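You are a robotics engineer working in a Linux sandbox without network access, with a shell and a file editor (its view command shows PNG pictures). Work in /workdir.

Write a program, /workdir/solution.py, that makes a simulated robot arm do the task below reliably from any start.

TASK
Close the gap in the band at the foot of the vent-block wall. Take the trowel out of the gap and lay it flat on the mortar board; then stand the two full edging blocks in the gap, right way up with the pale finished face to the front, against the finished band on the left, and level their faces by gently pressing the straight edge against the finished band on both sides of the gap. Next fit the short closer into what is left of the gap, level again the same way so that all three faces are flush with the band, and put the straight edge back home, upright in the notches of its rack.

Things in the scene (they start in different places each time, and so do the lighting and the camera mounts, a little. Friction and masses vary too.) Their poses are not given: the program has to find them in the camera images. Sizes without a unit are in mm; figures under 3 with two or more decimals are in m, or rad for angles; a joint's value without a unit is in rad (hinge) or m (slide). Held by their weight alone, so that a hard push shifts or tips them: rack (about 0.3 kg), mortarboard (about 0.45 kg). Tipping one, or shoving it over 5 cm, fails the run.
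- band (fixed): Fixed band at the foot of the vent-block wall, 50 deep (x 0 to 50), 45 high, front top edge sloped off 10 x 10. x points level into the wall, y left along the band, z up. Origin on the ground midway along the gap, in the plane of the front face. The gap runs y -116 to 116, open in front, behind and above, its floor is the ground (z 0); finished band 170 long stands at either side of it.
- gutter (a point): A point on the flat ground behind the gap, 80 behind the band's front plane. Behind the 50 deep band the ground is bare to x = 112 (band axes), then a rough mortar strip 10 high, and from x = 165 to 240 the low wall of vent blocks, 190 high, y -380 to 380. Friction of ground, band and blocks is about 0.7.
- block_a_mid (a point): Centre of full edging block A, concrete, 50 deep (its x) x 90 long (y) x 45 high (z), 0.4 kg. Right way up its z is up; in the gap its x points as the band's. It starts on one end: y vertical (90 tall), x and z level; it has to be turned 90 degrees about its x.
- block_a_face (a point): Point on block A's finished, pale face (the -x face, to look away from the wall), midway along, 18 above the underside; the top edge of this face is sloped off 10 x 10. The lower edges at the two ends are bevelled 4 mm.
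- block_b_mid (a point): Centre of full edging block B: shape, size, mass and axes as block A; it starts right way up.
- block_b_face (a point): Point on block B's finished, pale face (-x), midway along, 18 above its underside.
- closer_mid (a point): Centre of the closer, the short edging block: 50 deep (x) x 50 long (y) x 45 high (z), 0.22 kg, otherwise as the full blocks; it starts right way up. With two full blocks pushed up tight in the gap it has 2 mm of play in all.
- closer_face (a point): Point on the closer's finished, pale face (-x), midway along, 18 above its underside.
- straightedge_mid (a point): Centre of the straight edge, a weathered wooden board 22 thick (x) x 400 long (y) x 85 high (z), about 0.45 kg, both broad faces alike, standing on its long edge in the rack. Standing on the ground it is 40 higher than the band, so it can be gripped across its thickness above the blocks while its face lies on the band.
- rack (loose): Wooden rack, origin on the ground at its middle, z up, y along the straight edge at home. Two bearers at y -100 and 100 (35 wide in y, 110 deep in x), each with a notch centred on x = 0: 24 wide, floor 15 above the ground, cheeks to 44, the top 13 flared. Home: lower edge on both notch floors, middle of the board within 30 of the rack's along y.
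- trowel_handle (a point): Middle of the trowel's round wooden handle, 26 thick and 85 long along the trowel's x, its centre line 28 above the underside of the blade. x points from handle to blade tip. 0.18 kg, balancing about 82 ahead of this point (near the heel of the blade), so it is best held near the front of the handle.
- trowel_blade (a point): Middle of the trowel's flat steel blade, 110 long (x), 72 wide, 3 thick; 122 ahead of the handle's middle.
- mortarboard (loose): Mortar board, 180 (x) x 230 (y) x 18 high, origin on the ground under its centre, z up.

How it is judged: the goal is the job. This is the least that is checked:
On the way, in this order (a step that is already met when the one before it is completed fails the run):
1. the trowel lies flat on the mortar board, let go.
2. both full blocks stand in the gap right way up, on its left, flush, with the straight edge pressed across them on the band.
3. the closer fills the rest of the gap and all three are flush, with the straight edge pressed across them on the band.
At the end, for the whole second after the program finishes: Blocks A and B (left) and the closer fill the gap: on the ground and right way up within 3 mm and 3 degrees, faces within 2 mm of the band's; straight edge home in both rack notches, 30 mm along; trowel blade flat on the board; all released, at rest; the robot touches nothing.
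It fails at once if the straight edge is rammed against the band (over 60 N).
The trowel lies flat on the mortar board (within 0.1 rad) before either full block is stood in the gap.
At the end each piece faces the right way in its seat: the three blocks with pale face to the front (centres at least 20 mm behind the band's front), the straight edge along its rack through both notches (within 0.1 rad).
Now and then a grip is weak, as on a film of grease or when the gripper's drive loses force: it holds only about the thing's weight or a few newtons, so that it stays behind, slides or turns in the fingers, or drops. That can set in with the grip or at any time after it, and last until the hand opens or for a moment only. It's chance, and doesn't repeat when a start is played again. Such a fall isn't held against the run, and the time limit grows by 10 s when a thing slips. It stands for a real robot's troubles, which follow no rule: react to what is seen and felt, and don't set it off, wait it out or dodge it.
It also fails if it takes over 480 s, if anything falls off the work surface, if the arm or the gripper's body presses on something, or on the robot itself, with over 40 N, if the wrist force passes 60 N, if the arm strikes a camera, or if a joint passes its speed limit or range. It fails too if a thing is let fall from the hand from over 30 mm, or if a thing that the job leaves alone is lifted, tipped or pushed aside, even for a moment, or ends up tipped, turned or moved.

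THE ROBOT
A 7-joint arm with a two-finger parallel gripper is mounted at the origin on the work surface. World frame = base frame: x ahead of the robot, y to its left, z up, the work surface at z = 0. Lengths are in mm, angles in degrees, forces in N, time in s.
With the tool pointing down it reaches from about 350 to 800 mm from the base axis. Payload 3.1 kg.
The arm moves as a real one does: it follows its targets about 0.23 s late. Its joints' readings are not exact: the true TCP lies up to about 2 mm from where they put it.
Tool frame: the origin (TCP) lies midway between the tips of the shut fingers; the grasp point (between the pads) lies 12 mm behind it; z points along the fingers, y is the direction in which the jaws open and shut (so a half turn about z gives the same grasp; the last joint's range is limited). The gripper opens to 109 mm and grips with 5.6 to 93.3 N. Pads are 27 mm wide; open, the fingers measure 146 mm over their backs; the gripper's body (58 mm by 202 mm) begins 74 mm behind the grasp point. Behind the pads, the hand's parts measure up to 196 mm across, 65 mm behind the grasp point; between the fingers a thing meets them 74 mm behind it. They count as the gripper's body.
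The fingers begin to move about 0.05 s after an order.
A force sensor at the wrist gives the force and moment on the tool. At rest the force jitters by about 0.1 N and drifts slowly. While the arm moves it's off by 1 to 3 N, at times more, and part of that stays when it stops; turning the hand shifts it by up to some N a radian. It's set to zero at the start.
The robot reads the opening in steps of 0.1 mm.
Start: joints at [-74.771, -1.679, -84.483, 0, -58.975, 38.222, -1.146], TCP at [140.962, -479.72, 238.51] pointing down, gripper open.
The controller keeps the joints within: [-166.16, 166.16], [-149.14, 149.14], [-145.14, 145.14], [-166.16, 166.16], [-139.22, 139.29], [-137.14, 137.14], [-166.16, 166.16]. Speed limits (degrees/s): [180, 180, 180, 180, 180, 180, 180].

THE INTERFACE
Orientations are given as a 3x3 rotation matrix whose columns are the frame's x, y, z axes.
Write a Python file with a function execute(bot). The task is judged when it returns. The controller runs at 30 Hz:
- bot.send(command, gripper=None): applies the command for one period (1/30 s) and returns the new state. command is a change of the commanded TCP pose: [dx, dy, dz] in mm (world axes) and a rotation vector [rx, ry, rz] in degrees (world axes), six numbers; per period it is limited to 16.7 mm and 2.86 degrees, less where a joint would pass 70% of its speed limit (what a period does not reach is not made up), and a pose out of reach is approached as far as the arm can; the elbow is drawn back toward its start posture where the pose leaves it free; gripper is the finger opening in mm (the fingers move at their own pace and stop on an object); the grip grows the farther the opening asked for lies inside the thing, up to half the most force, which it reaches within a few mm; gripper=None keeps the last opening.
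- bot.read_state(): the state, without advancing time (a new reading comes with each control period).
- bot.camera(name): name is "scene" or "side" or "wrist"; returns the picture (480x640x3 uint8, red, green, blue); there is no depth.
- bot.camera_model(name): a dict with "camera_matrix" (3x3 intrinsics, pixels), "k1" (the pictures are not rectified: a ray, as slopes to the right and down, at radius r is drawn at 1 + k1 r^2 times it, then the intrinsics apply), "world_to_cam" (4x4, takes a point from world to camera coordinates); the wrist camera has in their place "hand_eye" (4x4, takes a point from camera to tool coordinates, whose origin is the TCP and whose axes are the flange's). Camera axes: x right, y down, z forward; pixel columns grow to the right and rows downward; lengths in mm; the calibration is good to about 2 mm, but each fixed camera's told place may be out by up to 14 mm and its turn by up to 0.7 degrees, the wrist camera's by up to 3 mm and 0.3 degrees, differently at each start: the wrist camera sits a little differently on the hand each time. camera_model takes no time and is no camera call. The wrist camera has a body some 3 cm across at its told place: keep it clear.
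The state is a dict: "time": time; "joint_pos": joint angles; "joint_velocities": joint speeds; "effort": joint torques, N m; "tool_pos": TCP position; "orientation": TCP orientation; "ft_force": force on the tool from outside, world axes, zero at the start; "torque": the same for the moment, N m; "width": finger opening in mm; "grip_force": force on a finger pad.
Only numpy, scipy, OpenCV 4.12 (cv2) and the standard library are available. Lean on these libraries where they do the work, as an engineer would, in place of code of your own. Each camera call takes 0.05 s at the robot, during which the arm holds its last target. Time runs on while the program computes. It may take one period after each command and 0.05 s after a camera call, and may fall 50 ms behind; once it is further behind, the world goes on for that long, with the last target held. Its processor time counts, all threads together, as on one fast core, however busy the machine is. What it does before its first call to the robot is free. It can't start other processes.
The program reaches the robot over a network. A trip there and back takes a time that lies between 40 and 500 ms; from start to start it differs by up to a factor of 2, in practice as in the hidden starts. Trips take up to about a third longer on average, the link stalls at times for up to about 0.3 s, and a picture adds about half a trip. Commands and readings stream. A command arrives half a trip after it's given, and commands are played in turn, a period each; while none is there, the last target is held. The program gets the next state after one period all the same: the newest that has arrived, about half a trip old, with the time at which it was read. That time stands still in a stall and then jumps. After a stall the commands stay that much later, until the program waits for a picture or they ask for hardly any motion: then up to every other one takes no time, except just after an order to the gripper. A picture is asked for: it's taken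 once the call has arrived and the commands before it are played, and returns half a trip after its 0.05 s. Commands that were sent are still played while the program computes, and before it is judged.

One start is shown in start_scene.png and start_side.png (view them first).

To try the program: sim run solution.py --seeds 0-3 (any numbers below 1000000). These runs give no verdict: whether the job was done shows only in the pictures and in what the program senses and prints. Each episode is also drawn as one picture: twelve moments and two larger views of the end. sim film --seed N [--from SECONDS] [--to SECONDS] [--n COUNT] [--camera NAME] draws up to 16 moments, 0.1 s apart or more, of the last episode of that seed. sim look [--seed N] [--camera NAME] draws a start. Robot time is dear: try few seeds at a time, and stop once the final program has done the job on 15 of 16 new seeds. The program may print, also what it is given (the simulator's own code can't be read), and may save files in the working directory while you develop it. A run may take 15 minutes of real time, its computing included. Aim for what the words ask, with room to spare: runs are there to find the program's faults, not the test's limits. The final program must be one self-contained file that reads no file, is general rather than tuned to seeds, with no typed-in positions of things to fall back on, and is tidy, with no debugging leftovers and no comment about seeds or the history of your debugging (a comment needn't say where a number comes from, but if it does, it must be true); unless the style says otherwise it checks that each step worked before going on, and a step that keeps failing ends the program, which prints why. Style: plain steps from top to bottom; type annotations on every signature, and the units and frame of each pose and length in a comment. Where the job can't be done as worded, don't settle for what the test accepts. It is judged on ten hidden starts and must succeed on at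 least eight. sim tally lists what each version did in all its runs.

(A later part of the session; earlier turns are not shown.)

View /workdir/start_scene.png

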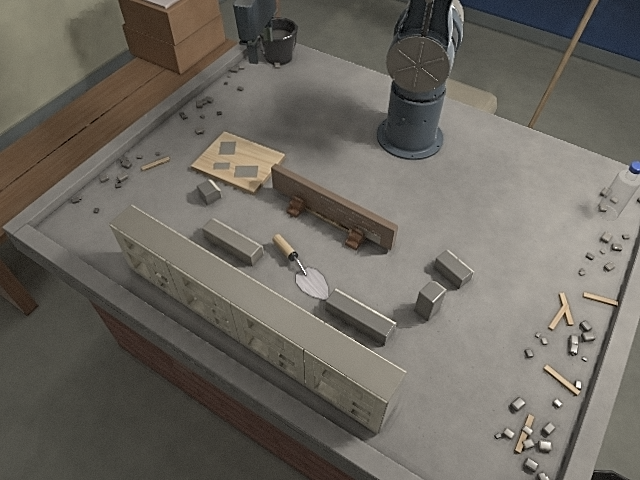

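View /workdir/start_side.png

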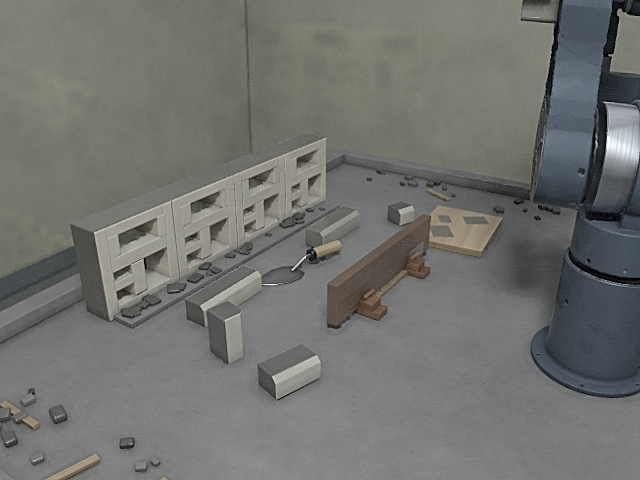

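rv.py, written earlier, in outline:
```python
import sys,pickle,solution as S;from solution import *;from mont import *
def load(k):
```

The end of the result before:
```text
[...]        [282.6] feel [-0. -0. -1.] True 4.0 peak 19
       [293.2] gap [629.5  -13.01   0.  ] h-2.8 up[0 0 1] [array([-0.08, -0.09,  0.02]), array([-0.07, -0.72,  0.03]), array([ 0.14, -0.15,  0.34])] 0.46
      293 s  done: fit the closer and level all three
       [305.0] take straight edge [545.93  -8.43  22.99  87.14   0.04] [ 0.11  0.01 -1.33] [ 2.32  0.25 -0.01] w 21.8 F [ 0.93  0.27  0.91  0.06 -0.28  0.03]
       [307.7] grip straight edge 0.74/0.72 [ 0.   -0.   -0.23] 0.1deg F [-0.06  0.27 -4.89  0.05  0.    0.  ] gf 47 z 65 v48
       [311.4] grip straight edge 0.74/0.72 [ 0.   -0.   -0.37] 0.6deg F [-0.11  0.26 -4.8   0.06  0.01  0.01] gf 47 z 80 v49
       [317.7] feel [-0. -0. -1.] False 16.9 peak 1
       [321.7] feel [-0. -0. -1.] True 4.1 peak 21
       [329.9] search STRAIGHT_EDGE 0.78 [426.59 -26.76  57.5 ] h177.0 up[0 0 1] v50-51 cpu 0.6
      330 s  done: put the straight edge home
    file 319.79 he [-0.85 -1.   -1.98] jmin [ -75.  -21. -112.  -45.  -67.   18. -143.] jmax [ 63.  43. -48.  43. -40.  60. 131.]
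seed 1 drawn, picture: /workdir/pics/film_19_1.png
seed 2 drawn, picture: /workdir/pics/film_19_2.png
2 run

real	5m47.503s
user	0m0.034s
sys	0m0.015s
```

```bash
cd /workdir; cat > pl.py <<'E'
from rv import *
D,V=load(sys.argv[1]);L=D['log']
for e in D['ev']:
    if e[0]=='press':
        n=e[1]
        for r in L[n+60:n+800:18]: print(r[0].round(1),r[1:5],r[6:9],r[9:12],r[12:15],r[15:17])
        break
E
python3 pl.py 319.79; python3 rv.py 294.20 16 18 19 21 27 30 32 33 34 42 43 44
```

View /workdir/m.png

View /workdir/pics/film_19_2.png

```text
173.4 [606.67 -11.4   55.   267.06] [597.11 -11.38  55.54] [-0.89  0.74 -4.91] [ 0.07 -0.02 -0.01] [21.82 46.62]
174.0 [606.67 -11.4   55.   267.06] [606.7  -11.72  55.7 ] [-1.12  0.8  -4.66] [ 0.06  0.   -0.01] [21.82 46.62]
175.3 [606.67 -11.4   55.   267.06] [607.02 -11.67  55.68] [-0.94  0.91 -4.5 ] [0.06 0.   0.  ] [21.82 46.62]
175.9 [608.17 -11.47  55.   267.06] [607.21 -11.67  55.77] [-0.95  1.01 -4.45] [ 0.06 -0.02 -0.03] [21.82 46.62]
176.5 [609.67 -11.55  55.   267.06] [608.32 -11.85  55.64] [-1.1   0.93 -4.43] [ 0.05 -0.   -0.01] [21.82 46.62]
177.1 [611.17 -11.63  55.   267.06] [609.75 -11.89  55.65] [-0.97  1.05 -4.59] [ 0.04  0.   -0.03] [21.82 46.62]
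177.7 [612.66 -11.7   55.   267.06] [611.28 -11.95  55.66] [-1.16  0.83 -4.48] [ 0.05  0.01 -0.  ] [21.82 46.62]
178.3 [614.16 -11.78  55.   267.06] [612.48 -11.98  55.58] [-1.43  0.99 -4.52] [0.07 0.13 0.06] [21.82 46.62]
178.9 [615.66 -11.86  55.   267.06] [613.46 -12.01  55.51] [-3.19  0.98 -4.27] [0.1  0.57 0.12] [21.82 46.63]
179.5 [617.16 -11.93  55.   267.06] [615.72 -12.1   55.62] [-3.38  1.3  -5.29] [0.08 0.63 0.05] [21.82 46.63]
180.1 [618.39 -12.    55.   267.06] [617.19 -12.17  55.66] [-3.47  1.01 -5.29] [0.03 0.66 0.06] [21.82 46.63]
180.7 [619.15 -12.04  55.   267.06] [618.05 -12.18  55.55] [-4.96  0.36 -3.87] [-0.03  1.05  0.31] [21.82 46.65]
181.3 [619.82 -12.07  55.   267.06] [618.36 -12.19  55.45] [-6.46  0.22 -3.6 ] [0.01 1.41 0.51] [21.82 46.68]
181.8 [620.43 -12.1   55.   267.06] [618.52 -12.18  55.35] [-6.95  0.54 -3.28] [0.06 1.55 0.56] [21.82 46.69]
182.5 [621.01 -12.13  55.   267.06] [618.57 -12.15  55.25] [-7.83  0.73 -2.85] [0.1  1.73 0.57] [21.82 46.69]
183.1 [621.55 -12.16  55.   267.06] [618.61 -12.1   55.1 ] [-8.43  1.08 -2.75] [0.15 1.87 0.56] [21.82 46.7 ]
183.7 [622.05 -12.18  55.   267.06] [618.64 -12.08  54.99] [-8.96  1.27 -2.61] [0.18 2.01 0.57] [21.82 46.7 ]
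184.3 [622.51 -12.21  55.   267.06] [618.66 -12.07  54.88] [-9.36  1.06 -2.53] [0.2  2.14 0.56] [21.82 46.7 ]
184.9 [622.94 -12.23  55.   267.07] [618.69 -12.06  54.78] [-9.86  1.18 -2.35] [0.2  2.28 0.57] [21.82 46.7 ]
185.5 [623.35 -12.25  55.   267.15] [618.72 -12.07  54.72] [-10.42   1.29  -1.96] [0.21 2.38 0.56] [21.82 46.7 ]
186.1 [623.73 -12.27  55.   267.23] [618.74 -12.06  54.65] [-10.94   1.4   -1.71] [0.23 2.5  0.53] [21.82 46.7 ]
186.7 [624.08 -12.29  55.   267.3 ] [618.75 -12.05  54.57] [-11.28   1.09  -1.55] [0.18 2.57 0.44] [21.82 46.68]
187.3 [624.41 -12.31  55.   267.36] [618.77 -12.04  54.48] [-11.59   1.28  -1.64] [0.19 2.68 0.36] [21.82 46.67]
187.9 [624.72 -12.32  55.   267.41] [618.78 -12.03  54.37] [-11.72   1.44  -1.71] [0.19 2.76 0.28] [21.82 46.67]
188.5 [625.01 -12.34  55.   267.45] [618.8  -12.03  54.38] [-12.34   1.32  -1.15] [0.22 2.86 0.22] [21.82 46.67]
189.1 [625.28 -12.35  55.   267.48] [618.82 -12.03  54.29] [-12.57   1.75  -1.18] [0.25 2.92 0.18] [21.82 46.66]
189.7 [625.53 -12.36  55.   267.51] [618.84 -12.04  54.26] [-12.8    1.81  -1.27] [0.26 3.   0.17] [21.82 46.66]
190.3 [625.78 -12.38  55.   267.54] [618.86 -12.03  54.19] [-12.91   1.74  -0.95] [0.27 3.05 0.11] [21.82 46.66]
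190.9 [626.   -12.39  55.   267.55] [618.86 -12.03  54.17] [-13.37   1.87  -1.12] [0.28 3.14 0.09] [21.82 46.66]
191.5 [626.22 -12.4   55.   267.57] [618.88 -12.03  54.08] [-13.46   1.8   -0.84] [0.26 3.18 0.07] [21.82 46.66]
192.1 [626.42 -12.41  55.   267.58] [618.89 -12.03  54.08] [-13.87   1.66  -0.7 ] [0.27 3.24 0.06] [21.82 46.66]
192.7 [626.6  -12.42  55.   267.59] [618.9  -12.04  53.97] [-13.92   1.8   -0.94] [0.26 3.29 0.05] [21.82 46.66]
193.3 [626.77 -12.43  55.   267.6 ] [618.91 -12.04  53.96] [-14.06   1.79  -0.61] [0.26 3.33 0.04] [21.82 46.66]
193.9 [626.93 -12.44  55.   267.61] [618.92 -12.03  53.97] [-14.32   1.66  -0.39] [0.26 3.4  0.02] [21.82 46.66]
194.5 [616.99 -11.93  55.   267.61] [618.91 -12.03  53.87] [-14.4    1.66  -0.67] [0.27 3.41 0.  ] [21.82 46.67]
195.1 [597.14 -10.91  55.26 267.47] [618.59 -12.05  53.81] [-6.3   1.13 -6.49] [0.14 1.38 0.03] [21.82 46.64]
195.7 [554.41  -8.72  55.89 267.13] [602.63 -11.55  56.1 ] [-0.18  1.08 -4.03] [ 0.05 -0.   -0.01] [21.82 46.62]
196.3 [546.59  -8.32  56.   267.06] [561.59  -9.19  57.02] [-0.27  0.75 -4.91] [ 0.07  0.02 -0.02] [21.82 46.62]
196.9 [546.59  -8.32  56.   267.06] [547.3   -8.62  56.61] [-0.59  1.04 -4.3 ] [ 0.05  0.02 -0.01] [21.82 46.62]
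197.5 [546.59  -8.32  55.7  267.06] [546.87  -8.6   56.62] [-0.8   0.9  -4.57] [ 0.05 -0.   -0.  ] [21.82 46.62]
198.1 [546.59  -8.32  53.9  267.06] [547.05  -8.61  56.56] [-0.84  1.14 -4.54] [ 0.07  0.   -0.01] [21.82 46.62]
198.7 [546.59  -8.32  52.1  267.06] [546.56  -8.58  54.87] [-0.78  0.95 -4.51] [ 0.05  0.02 -0.01] [21.82 46.62]
```

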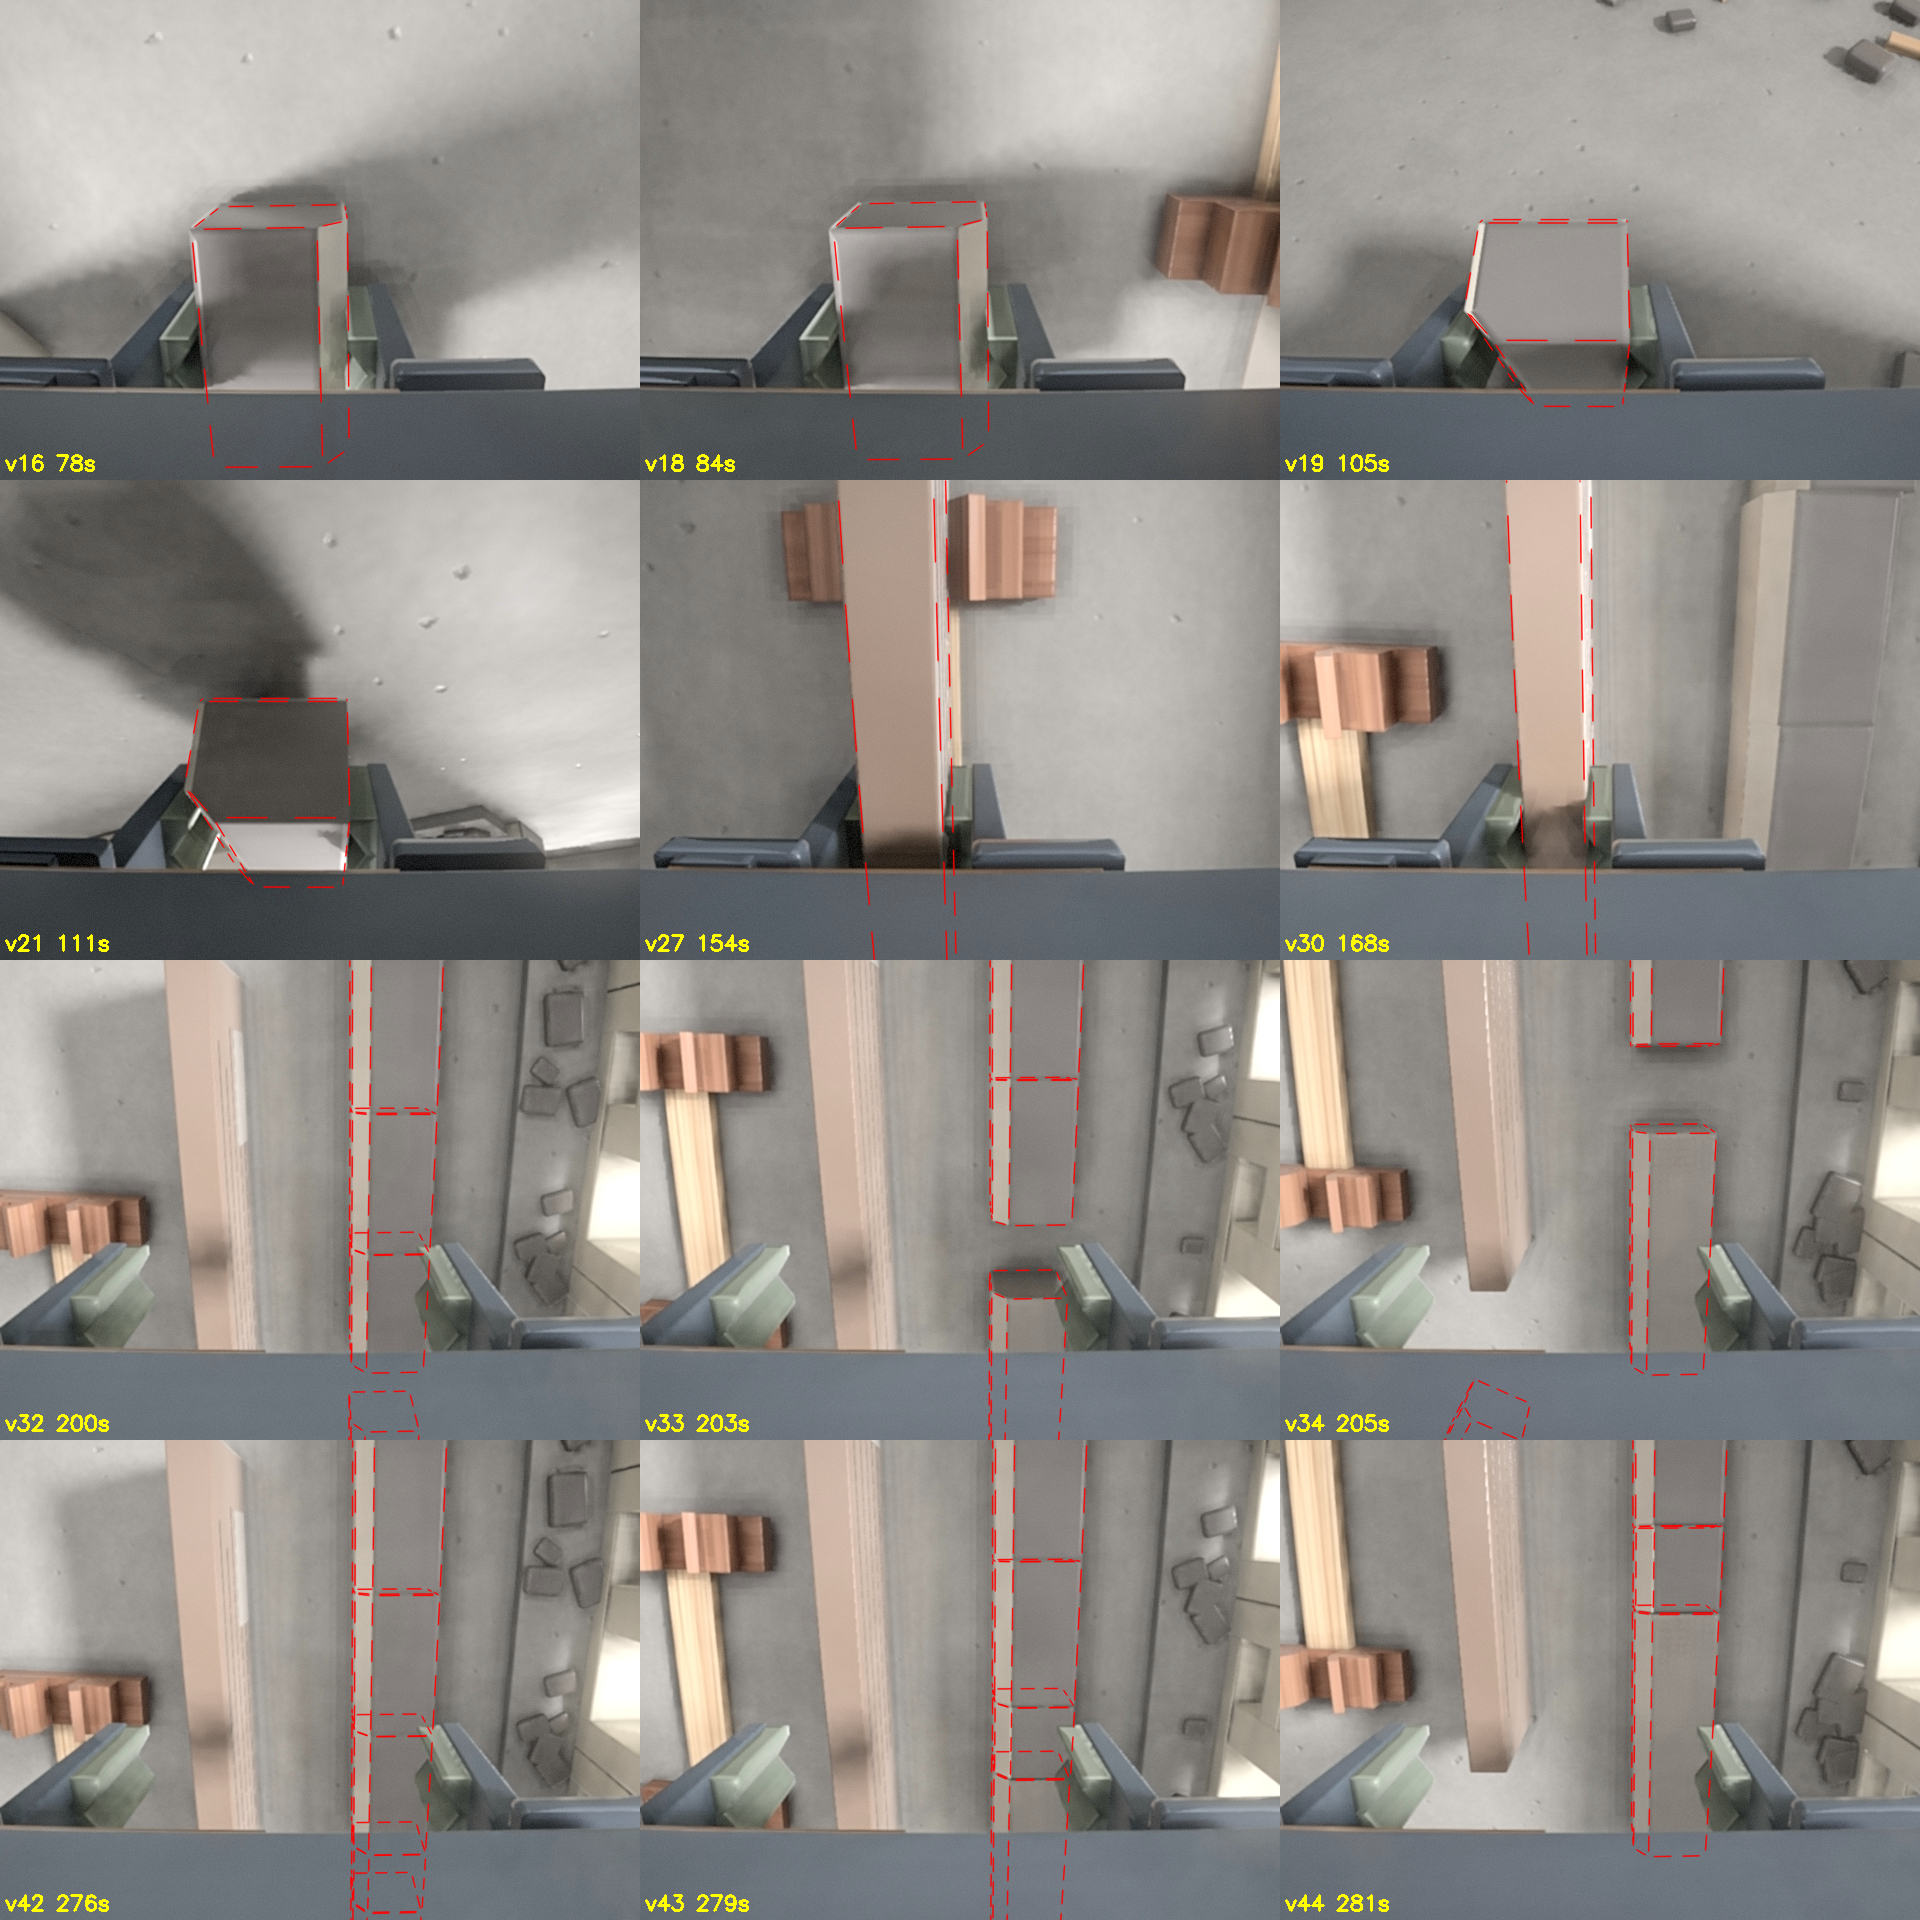

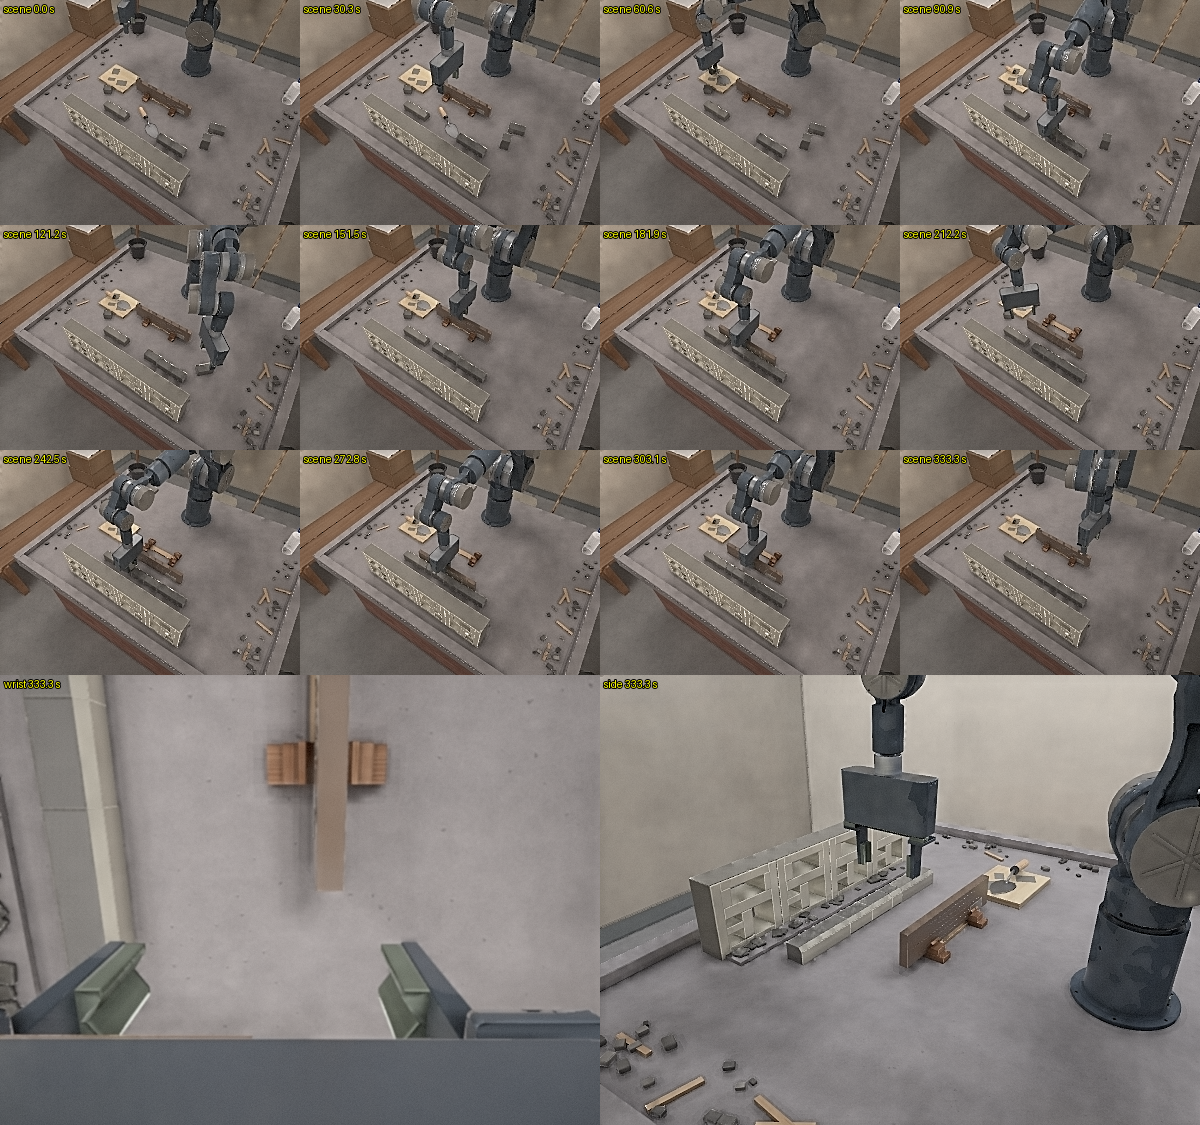

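```bash
cd /workdir; cat > t3.py <<'E'
from rv import *
for k in('294.20','319.79'):
    D,V=load(k);L=D['log']
    t=L[:,0];q=L[:,17:];v=np.abs(q[4:]-q[:-4])/np.maximum(t[4:]-t[:-4],.1)[:,None]
    i=np.where(v.max(1)>85)[0];print(k,[(t[j].round(1),v[j].argmax(),v[j].max().round(),L[j,1:6].round()) for j in i[::4]])
    for e in D['ev']:
        if e[0]=='gap':
            P=e[1];print([round(edge_score(SHAPES[n],P[n],[V[i] for i in e[2]],[(SHAPES[m],p) for m,p in P.items() if m!=n]),2) for n in('band','block A','block B','closer')])
    last=None
    for e in D['ev']:
        if e[0]!='grip':continue
        v=V[e[3][0]];sh=getattr(S,e[1])
        if last is None or last[0]!=e[1] or v.t-last[3]>10.5 :
            last=(e[1],relative(v.tool,e[2]),edge_score(sh,e[2],[v]),v.t);continue
        x,y,z=v.tool[:3,:3].T;ways=np.array([[*x,0,0,0],[*z,0,0,0],[0,0,0,*y]]);out=[]
        for d in([0,0,0],[0,4,0],[0,8,0],[0,15,0],[0,30,0],[6,0,0],[0,0,8]):
            ex=nudge(v.tool@last[1],-np.array(d)@ways);seen=refine(sh,ex,[v],ways=ways,reaches=(6,4,3),damping=.5);s=relative(ex,seen)
            out.append(f'{np.linalg.norm(s[:3,3]):4.1f}/{angle_of(s):3.1f}/{edge_score(sh,seen,[v])/last[2]:.2f}')
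        print(e[1][:6],v.id,'  '.join(out))
E
python3 t3.py
```

```text
294.20 [(np.float64(19.6), np.int64(6), np.float64(85.0), array([523., 327., 300., 206.,   0.])), (np.float64(19.9), np.int64(6), np.float64(85.0), array([541., 318., 300., 226.,   0.])), (np.float64(97.9), np.int64(6), np.float64(97.0), array([621., 227., 140., 224., -29.])), (np.float64(98.1), np.int64(6), np.float64(111.0), array([618., 237., 140., 233., -31.])), (np.float64(98.2), np.int64(6), np.float64(120.0), array([616., 246., 140., 243., -33.])), (np.float64(98.3), np.int64(6), np.float64(124.0), array([614., 255., 140., 252., -35.])), (np.float64(98.4), np.int64(6), np.float64(120.0), array([612., 263., 140., 260., -37.])), (np.float64(98.6), np.int64(6), np.float64(107.0), array([610., 271., 140., 268., -38.])), (np.float64(98.7), np.int64(6), np.float64(92.0), array([608., 277., 140., 275., -40.]))]
[0.71, 0.71, 0.74, 0.0]
[0.82, 0.72, 0.72, 0.76]
TROWEL 12  1.5/0.4/1.05   3.7/0.5/0.92   6.3/1.2/1.06   2.8/1.6/0.38   0.7/1.7/0.13   1.8/4.0/0.34   3.5/4.3/0.96
TROWEL 13  0.2/0.2/1.10   2.5/0.5/1.17   6.3/0.6/1.17   4.1/0.0/0.32   1.0/0.1/0.40   1.3/1.6/0.34   2.7/0.7/0.61
FULL_B 17  4.1/2.1/1.08   7.9/2.1/1.08   9.4/0.9/0.89   0.6/0.3/0.52   1.7/2.9/0.49   3.8/0.0/0.74   0.9/2.7/0.79
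FULL_B 18  5.6/2.1/1.09   9.2/2.0/1.09   5.3/1.2/1.07   1.2/1.5/0.49   0.7/1.1/0.57   4.0/0.2/0.73   4.0/1.9/0.78
FULL_B 20  2.6/4.6/1.32   1.8/7.1/1.32   7.2/1.0/0.88   0.8/1.6/0.22   0.3/0.1/0.05   4.7/0.9/0.34   1.1/0.6/0.53
FULL_B 21  0.3/1.0/1.29   1.7/6.8/1.48   6.1/4.1/1.49   1.0/0.7/0.24   1.6/0.4/0.22   2.9/4.0/0.96   1.2/0.9/0.57
FULL_B 25  0.0/0.0/0.93   3.4/0.2/0.93   4.9/0.9/0.85   2.3/0.3/0.53   2.5/1.0/0.46   1.8/1.7/0.66   1.5/2.2/0.67
FULL_B 26  0.4/0.4/0.93   3.9/0.5/0.89   6.6/0.8/0.78   1.5/1.7/0.58   0.9/1.7/0.24   0.5/1.2/0.54   2.8/1.0/0.55
STRAIG 28  0.9/0.8/0.77   2.3/1.2/0.76   0.6/0.0/0.40   2.5/2.5/0.42   0.8/0.6/0.16   1.4/1.5/0.74   1.2/1.2/0.66
STRAIG 29  0.1/1.0/0.91   1.5/0.7/0.91   0.5/0.0/0.61   2.4/2.3/0.32   0.3/0.3/0.20   1.1/0.4/0.84   0.5/0.9/0.69
STRAIG 31  1.6/1.1/0.83   4.0/0.0/0.83   4.9/2.2/0.83   3.5/6.3/0.72   0.7/1.4/0.46   2.0/1.3/0.93   5.1/4.3/0.78
CLOSER 38  1.8/0.0/1.01   0.6/0.1/1.02   3.9/0.1/1.02   0.9/0.1/0.08   0.1/0.0/0.02   0.3/0.7/0.05   1.6/0.2/0.98
CLOSER 39  0.7/0.2/0.73   2.2/0.1/0.72   4.0/0.0/0.80   0.6/0.1/0.23   1.3/0.2/0.20   0.6/1.8/0.53   1.3/0.3/0.73
STRAIG 41  1.6/0.9/0.65   4.2/0.0/0.65   4.9/2.4/0.66   3.4/3.2/0.47   0.3/0.6/0.42   1.6/0.8/0.70   3.4/5.7/0.75
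STRAIG 48  0.2/1.0/0.94   2.8/0.2/0.97   2.5/2.9/0.82   3.1/3.7/0.48   0.3/0.3/0.27   0.4/0.6/0.83   0.8/0.7/0.52
STRAIG 49  1.2/0.4/0.90   1.6/1.3/0.90   4.0/2.9/0.76   3.7/8.4/0.70   1.8/2.2/0.08   1.4/1.8/0.83   2.7/4.4/0.59
319.79 [(np.float64(21.5), np.int64(6), np.float64(86.0), array([545., 317., 300., 230.,   0.])), (np.float64(21.6), np.int64(6), np.float64(85.0), array([552., 313., 300., 239.,   0.]))]
[0.79, 0.77, 0.81, 0.0]
[0.7, 0.76, 0.73, 0.77]
TROWEL 12  1.3/0.6/1.08   1.5/1.2/1.15   3.8/2.1/1.15   1.3/0.4/0.67   0.3/1.0/0.44   3.4/3.6/0.57   1.8/1.4/0.86
TROWEL 13  0.8/0.2/1.10   2.9/0.8/1.01   3.0/0.8/0.96   1.7/1.2/0.60   1.3/0.6/0.46   0.9/0.0/0.74   0.3/2.6/0.82
FULL_B 17  5.7/2.1/1.10   9.7/2.8/1.12   7.1/2.1/0.91   3.1/0.3/0.36   2.1/1.3/0.36   1.9/1.1/0.54   3.7/0.4/0.73
FULL_B 18  0.1/0.0/1.09   3.2/1.7/0.99   6.1/1.5/0.99   0.2/0.2/0.43   1.6/2.3/0.41   1.9/1.0/0.51   1.2/1.2/0.70
FULL_B 20  3.1/5.1/1.10   1.8/6.0/1.10   6.3/3.3/1.11   1.4/2.2/0.56   0.4/0.1/0.02   4.4/1.0/0.31   1.1/1.2/0.60
FULL_B 21  0.6/0.1/1.05   2.1/8.1/1.08   5.2/5.9/1.09   0.9/0.8/0.37   1.1/2.0/0.27   4.0/5.2/0.78   0.5/0.1/0.48
FULL_B 25  0.6/0.6/1.07   3.8/3.0/1.01   7.5/2.9/1.01   1.5/0.3/0.49   1.4/1.9/0.45   1.2/1.6/0.78   0.2/2.2/0.79
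FULL_B 26  0.7/0.1/1.18   4.4/0.8/1.18   5.6/2.2/1.06   0.9/0.0/0.45   2.0/2.4/0.45   1.4/2.0/0.75   0.4/2.2/0.78
STRAIG 28  0.7/0.7/1.03   2.3/0.9/1.04   0.4/0.1/0.85   2.7/3.7/0.73   2.8/4.5/0.42   0.7/0.5/1.05   0.8/0.6/0.75
STRAIG 29  0.6/0.2/0.93   2.3/1.8/0.91   0.6/0.3/0.73   3.0/2.7/0.66   1.2/1.1/0.34   1.2/0.1/0.97   1.3/1.5/0.73
STRAIG 31  0.2/0.1/0.99   2.4/1.3/0.89   4.7/2.7/0.99   2.7/7.0/0.81   5.1/8.3/0.50   0.3/0.2/0.96   2.9/5.9/1.00
CLOSER 38  1.6/0.6/0.86   1.8/0.8/0.93   3.7/0.4/0.94   1.9/0.2/0.45   0.3/1.4/0.30   1.5/0.9/0.34   2.1/4.7/0.86
CLOSER 39  0.9/0.8/0.94   2.9/1.9/0.91   4.5/1.6/0.86   2.0/0.0/0.36   0.3/1.4/0.22   1.2/0.4/0.57   3.1/0.4/0.70
STRAIG 41  0.7/1.1/0.98   2.7/0.2/0.98   0.9/4.0/0.90   3.3/1.4/0.90   1.0/2.1/0.66   0.8/1.0/0.97   1.8/0.3/0.88
STRAIG 48  0.5/0.3/1.03   2.7/1.1/1.03   1.4/1.9/0.74   2.8/4.5/0.75   4.5/7.7/0.73   0.5/0.1/0.97   2.3/6.2/0.97
STRAIG 49  0.7/1.2/0.98   3.3/0.3/1.03   2.5/4.9/0.97   2.8/4.6/0.75   3.2/6.7/0.75   0.2/0.4/0.94   0.2/0.9/0.78
```

```bash
cd /workdir; cat > t3.py <<'E'
from rv import *
def sink(sh,pose,v):
    ds=np.arange(-16,41,1.);sc=[]
    for d in ds:
        p=raised(pose,-d);m=match_edges(sh,p,v,3,())
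        sc.append(0 if m is None else (m.strength*np.exp(-(m.errors(p)/(m.strength+1e-6)/1.5)**2)).sum()/(len(m.strength)+3))
    sc=ndimage.gaussian_filter1d(sc,1.5);return ds[sc.argmax()],sc.max()
for k in('294.20','319.79'):
    D,V=load(k);last=None
    for e in D['ev']:
        if e[0]!='grip':continue
        v=V[e[3][0]];sh=getattr(S,e[1])
        if last is None or last[0]!=e[1] or v.t-last[3]>10.5 :
            last=(e[1],relative(v.tool,e[2]),sink(sh,e[2],v),v.t);continue
        x,y,z=v.tool[:3,:3].T;ways=np.array([[*x,0,0,0],[0,0,-1,0,0,0],[0,0,0,*y]]);out=[]
        for d in([0,0,0],[0,8,0],[0,15,0],[0,30,0],[0,60,0],[6,0,0],[-6,0,0],[0,0,8],[0,0,-8]):
            ex=nudge(v.tool@last[1],-np.array(d)@ways);a,b=sink(sh,ex,v)
            out.append(f'{a-last[2][0]:4.0f}/{b/last[2][1]:.2f}')
        print(e[1][:6],v.id,last[2][0],'  '.join(out))
E
time python3 t3.py
```

```text
TROWEL 12 0.0    0/0.96     8/0.96    15/0.96    30/0.96    40/0.18    -7/0.31     3/0.44     8/0.40   -12/0.44
TROWEL 13 0.0    0/1.01     8/1.01    15/1.01    30/1.01    40/0.37    -1/0.40    12/0.46    34/0.43   -12/0.45
FULL_B 17 0.0    2/0.91    10/0.91    17/0.91    32/0.91    24/0.33    12/0.59   -13/0.46     2/0.72    18/0.49
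FULL_B 18 0.0    2/0.94    10/0.94    17/0.94    32/0.94    27/0.39    13/0.65   -10/0.56     3/0.76    21/0.58
FULL_B 20 0.0    0/0.94     8/0.94    15/0.94    30/0.94    -7/0.09    12/0.89   -11/0.66     0/0.46     6/0.99
FULL_B 21 0.0    1/1.14     9/1.14    16/1.14    31/1.14    19/0.31    -6/0.85     7/1.02     5/0.95    -3/1.08
FULL_B 25 0.0    0/0.92     8/0.92    15/0.92    30/0.92    40/0.40     5/0.47    -5/0.34    14/0.60   -16/0.46
FULL_B 26 0.0    0/0.83     8/0.83    15/0.83    30/0.83    40/0.38     3/0.40   -16/0.38    -4/0.52   -16/0.54
STRAIG 28 0.0    1/0.76     9/0.76    16/0.76    31/0.76    -9/0.76     0/0.76     0/0.76    11/0.77    -8/0.74
STRAIG 29 0.0    1/0.78     9/0.78    16/0.78    31/0.78    -9/0.71     0/0.76     1/0.75    12/0.73     1/0.75
STRAIG 31 0.0    0/0.80     8/0.80    15/0.80    30/0.80    33/0.53     1/0.78     0/0.84    10/0.87   -14/0.55
CLOSER 38 -1.0   -1/0.95     7/0.95    14/0.95    29/0.95    16/0.16    21/0.22    17/0.60    -5/0.68     3/0.73
CLOSER 39 -1.0    4/0.89    12/0.89    19/0.89    34/0.89    22/0.29    37/0.46    19/0.68    12/0.74     6/0.72
STRAIG 41 0.0    1/0.71     9/0.71    16/0.71    31/0.71    33/0.50     1/0.76     0/0.86    10/0.72   -10/0.66
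STRAIG 48 0.0    0/0.99     8/0.99    15/0.99    30/0.99   -15/0.69     1/0.91     0/0.90    11/0.83    -8/0.92
STRAIG 49 0.0    0/0.96     8/0.96    15/0.96    30/0.96   -16/0.74     0/0.74     0/0.82    11/0.67    -8/0.87
TROWEL 12 0.0   -1/1.08     7/1.08    14/1.08    29/1.08    30/0.42    -4/0.60    11/0.52    -4/0.66    -8/0.47
TROWEL 13 0.0    1/1.05     9/1.05    16/1.05    31/1.05    31/0.42    -2/0.63     3/0.56    -2/0.62   -11/0.55
FULL_B 17 -1.0    2/0.90    10/0.90    17/0.90    32/0.90    14/0.43     9/0.50    17/0.79    14/0.67    11/0.77
FULL_B 18 -1.0    1/1.06     9/1.06    16/1.06    31/1.06    14/0.42    16/0.51    17/0.66    14/0.68    10/0.76
FULL_B 20 0.0    0/0.97     8/0.97    15/0.97    30/0.97    -8/0.12    11/1.00   -11/0.74    -6/0.61     6/1.05
FULL_B 21 0.0    0/0.94     8/0.94    15/0.94    30/0.94    17/0.39    -6/0.75     7/0.70     4/0.74    -3/0.83
FULL_B 25 0.0    1/0.99     9/0.99    16/0.99    31/0.99    12/0.37     2/0.56    32/0.43    -2/0.70   -14/0.46
FULL_B 26 0.0    0/1.14     8/1.14    15/1.14    30/1.14    12/0.36     2/0.47    31/0.65    -3/0.62   -14/0.58
STRAIG 28 2.0    0/1.08     8/1.08    15/1.08    30/1.08   -15/0.95     5/1.03     0/1.16    10/1.00    -7/1.07
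STRAIG 29 2.0    0/0.93     8/0.93    15/0.93    30/0.93   -16/0.92     6/0.94     0/1.00    11/0.92    -4/0.87
STRAIG 31 0.0    0/0.76     8/0.76    15/0.76    30/0.76    36/0.42     1/0.84     0/0.75    10/0.77   -12/0.75
CLOSER 38 0.0   -1/0.89     7/0.89    14/0.89    29/0.89    40/0.35    18/0.41    19/0.53    -5/0.70     5/0.60
CLOSER 39 0.0    2/0.87    10/0.87    17/0.87    32/0.87    40/0.33    -4/0.50    17/0.46    -1/0.73    28/0.63
STRAIG 41 0.0    0/0.95     8/0.95    15/0.95    30/0.95    25/0.57     0/0.94     0/0.95    10/0.88   -10/0.88
STRAIG 48 0.0    0/1.00     8/1.00    15/1.00    30/1.00   -16/0.72     0/0.97     0/0.92    11/0.86   -10/0.84
STRAIG 49 0.0    0/0.96     8/0.96    15/0.96    30/0.96   -16/0.70     0/0.92    -1/0.86    10/0.84    -9/0.85

real	0m10.513s
user	0m9.521s
sys	0m1.663s
```

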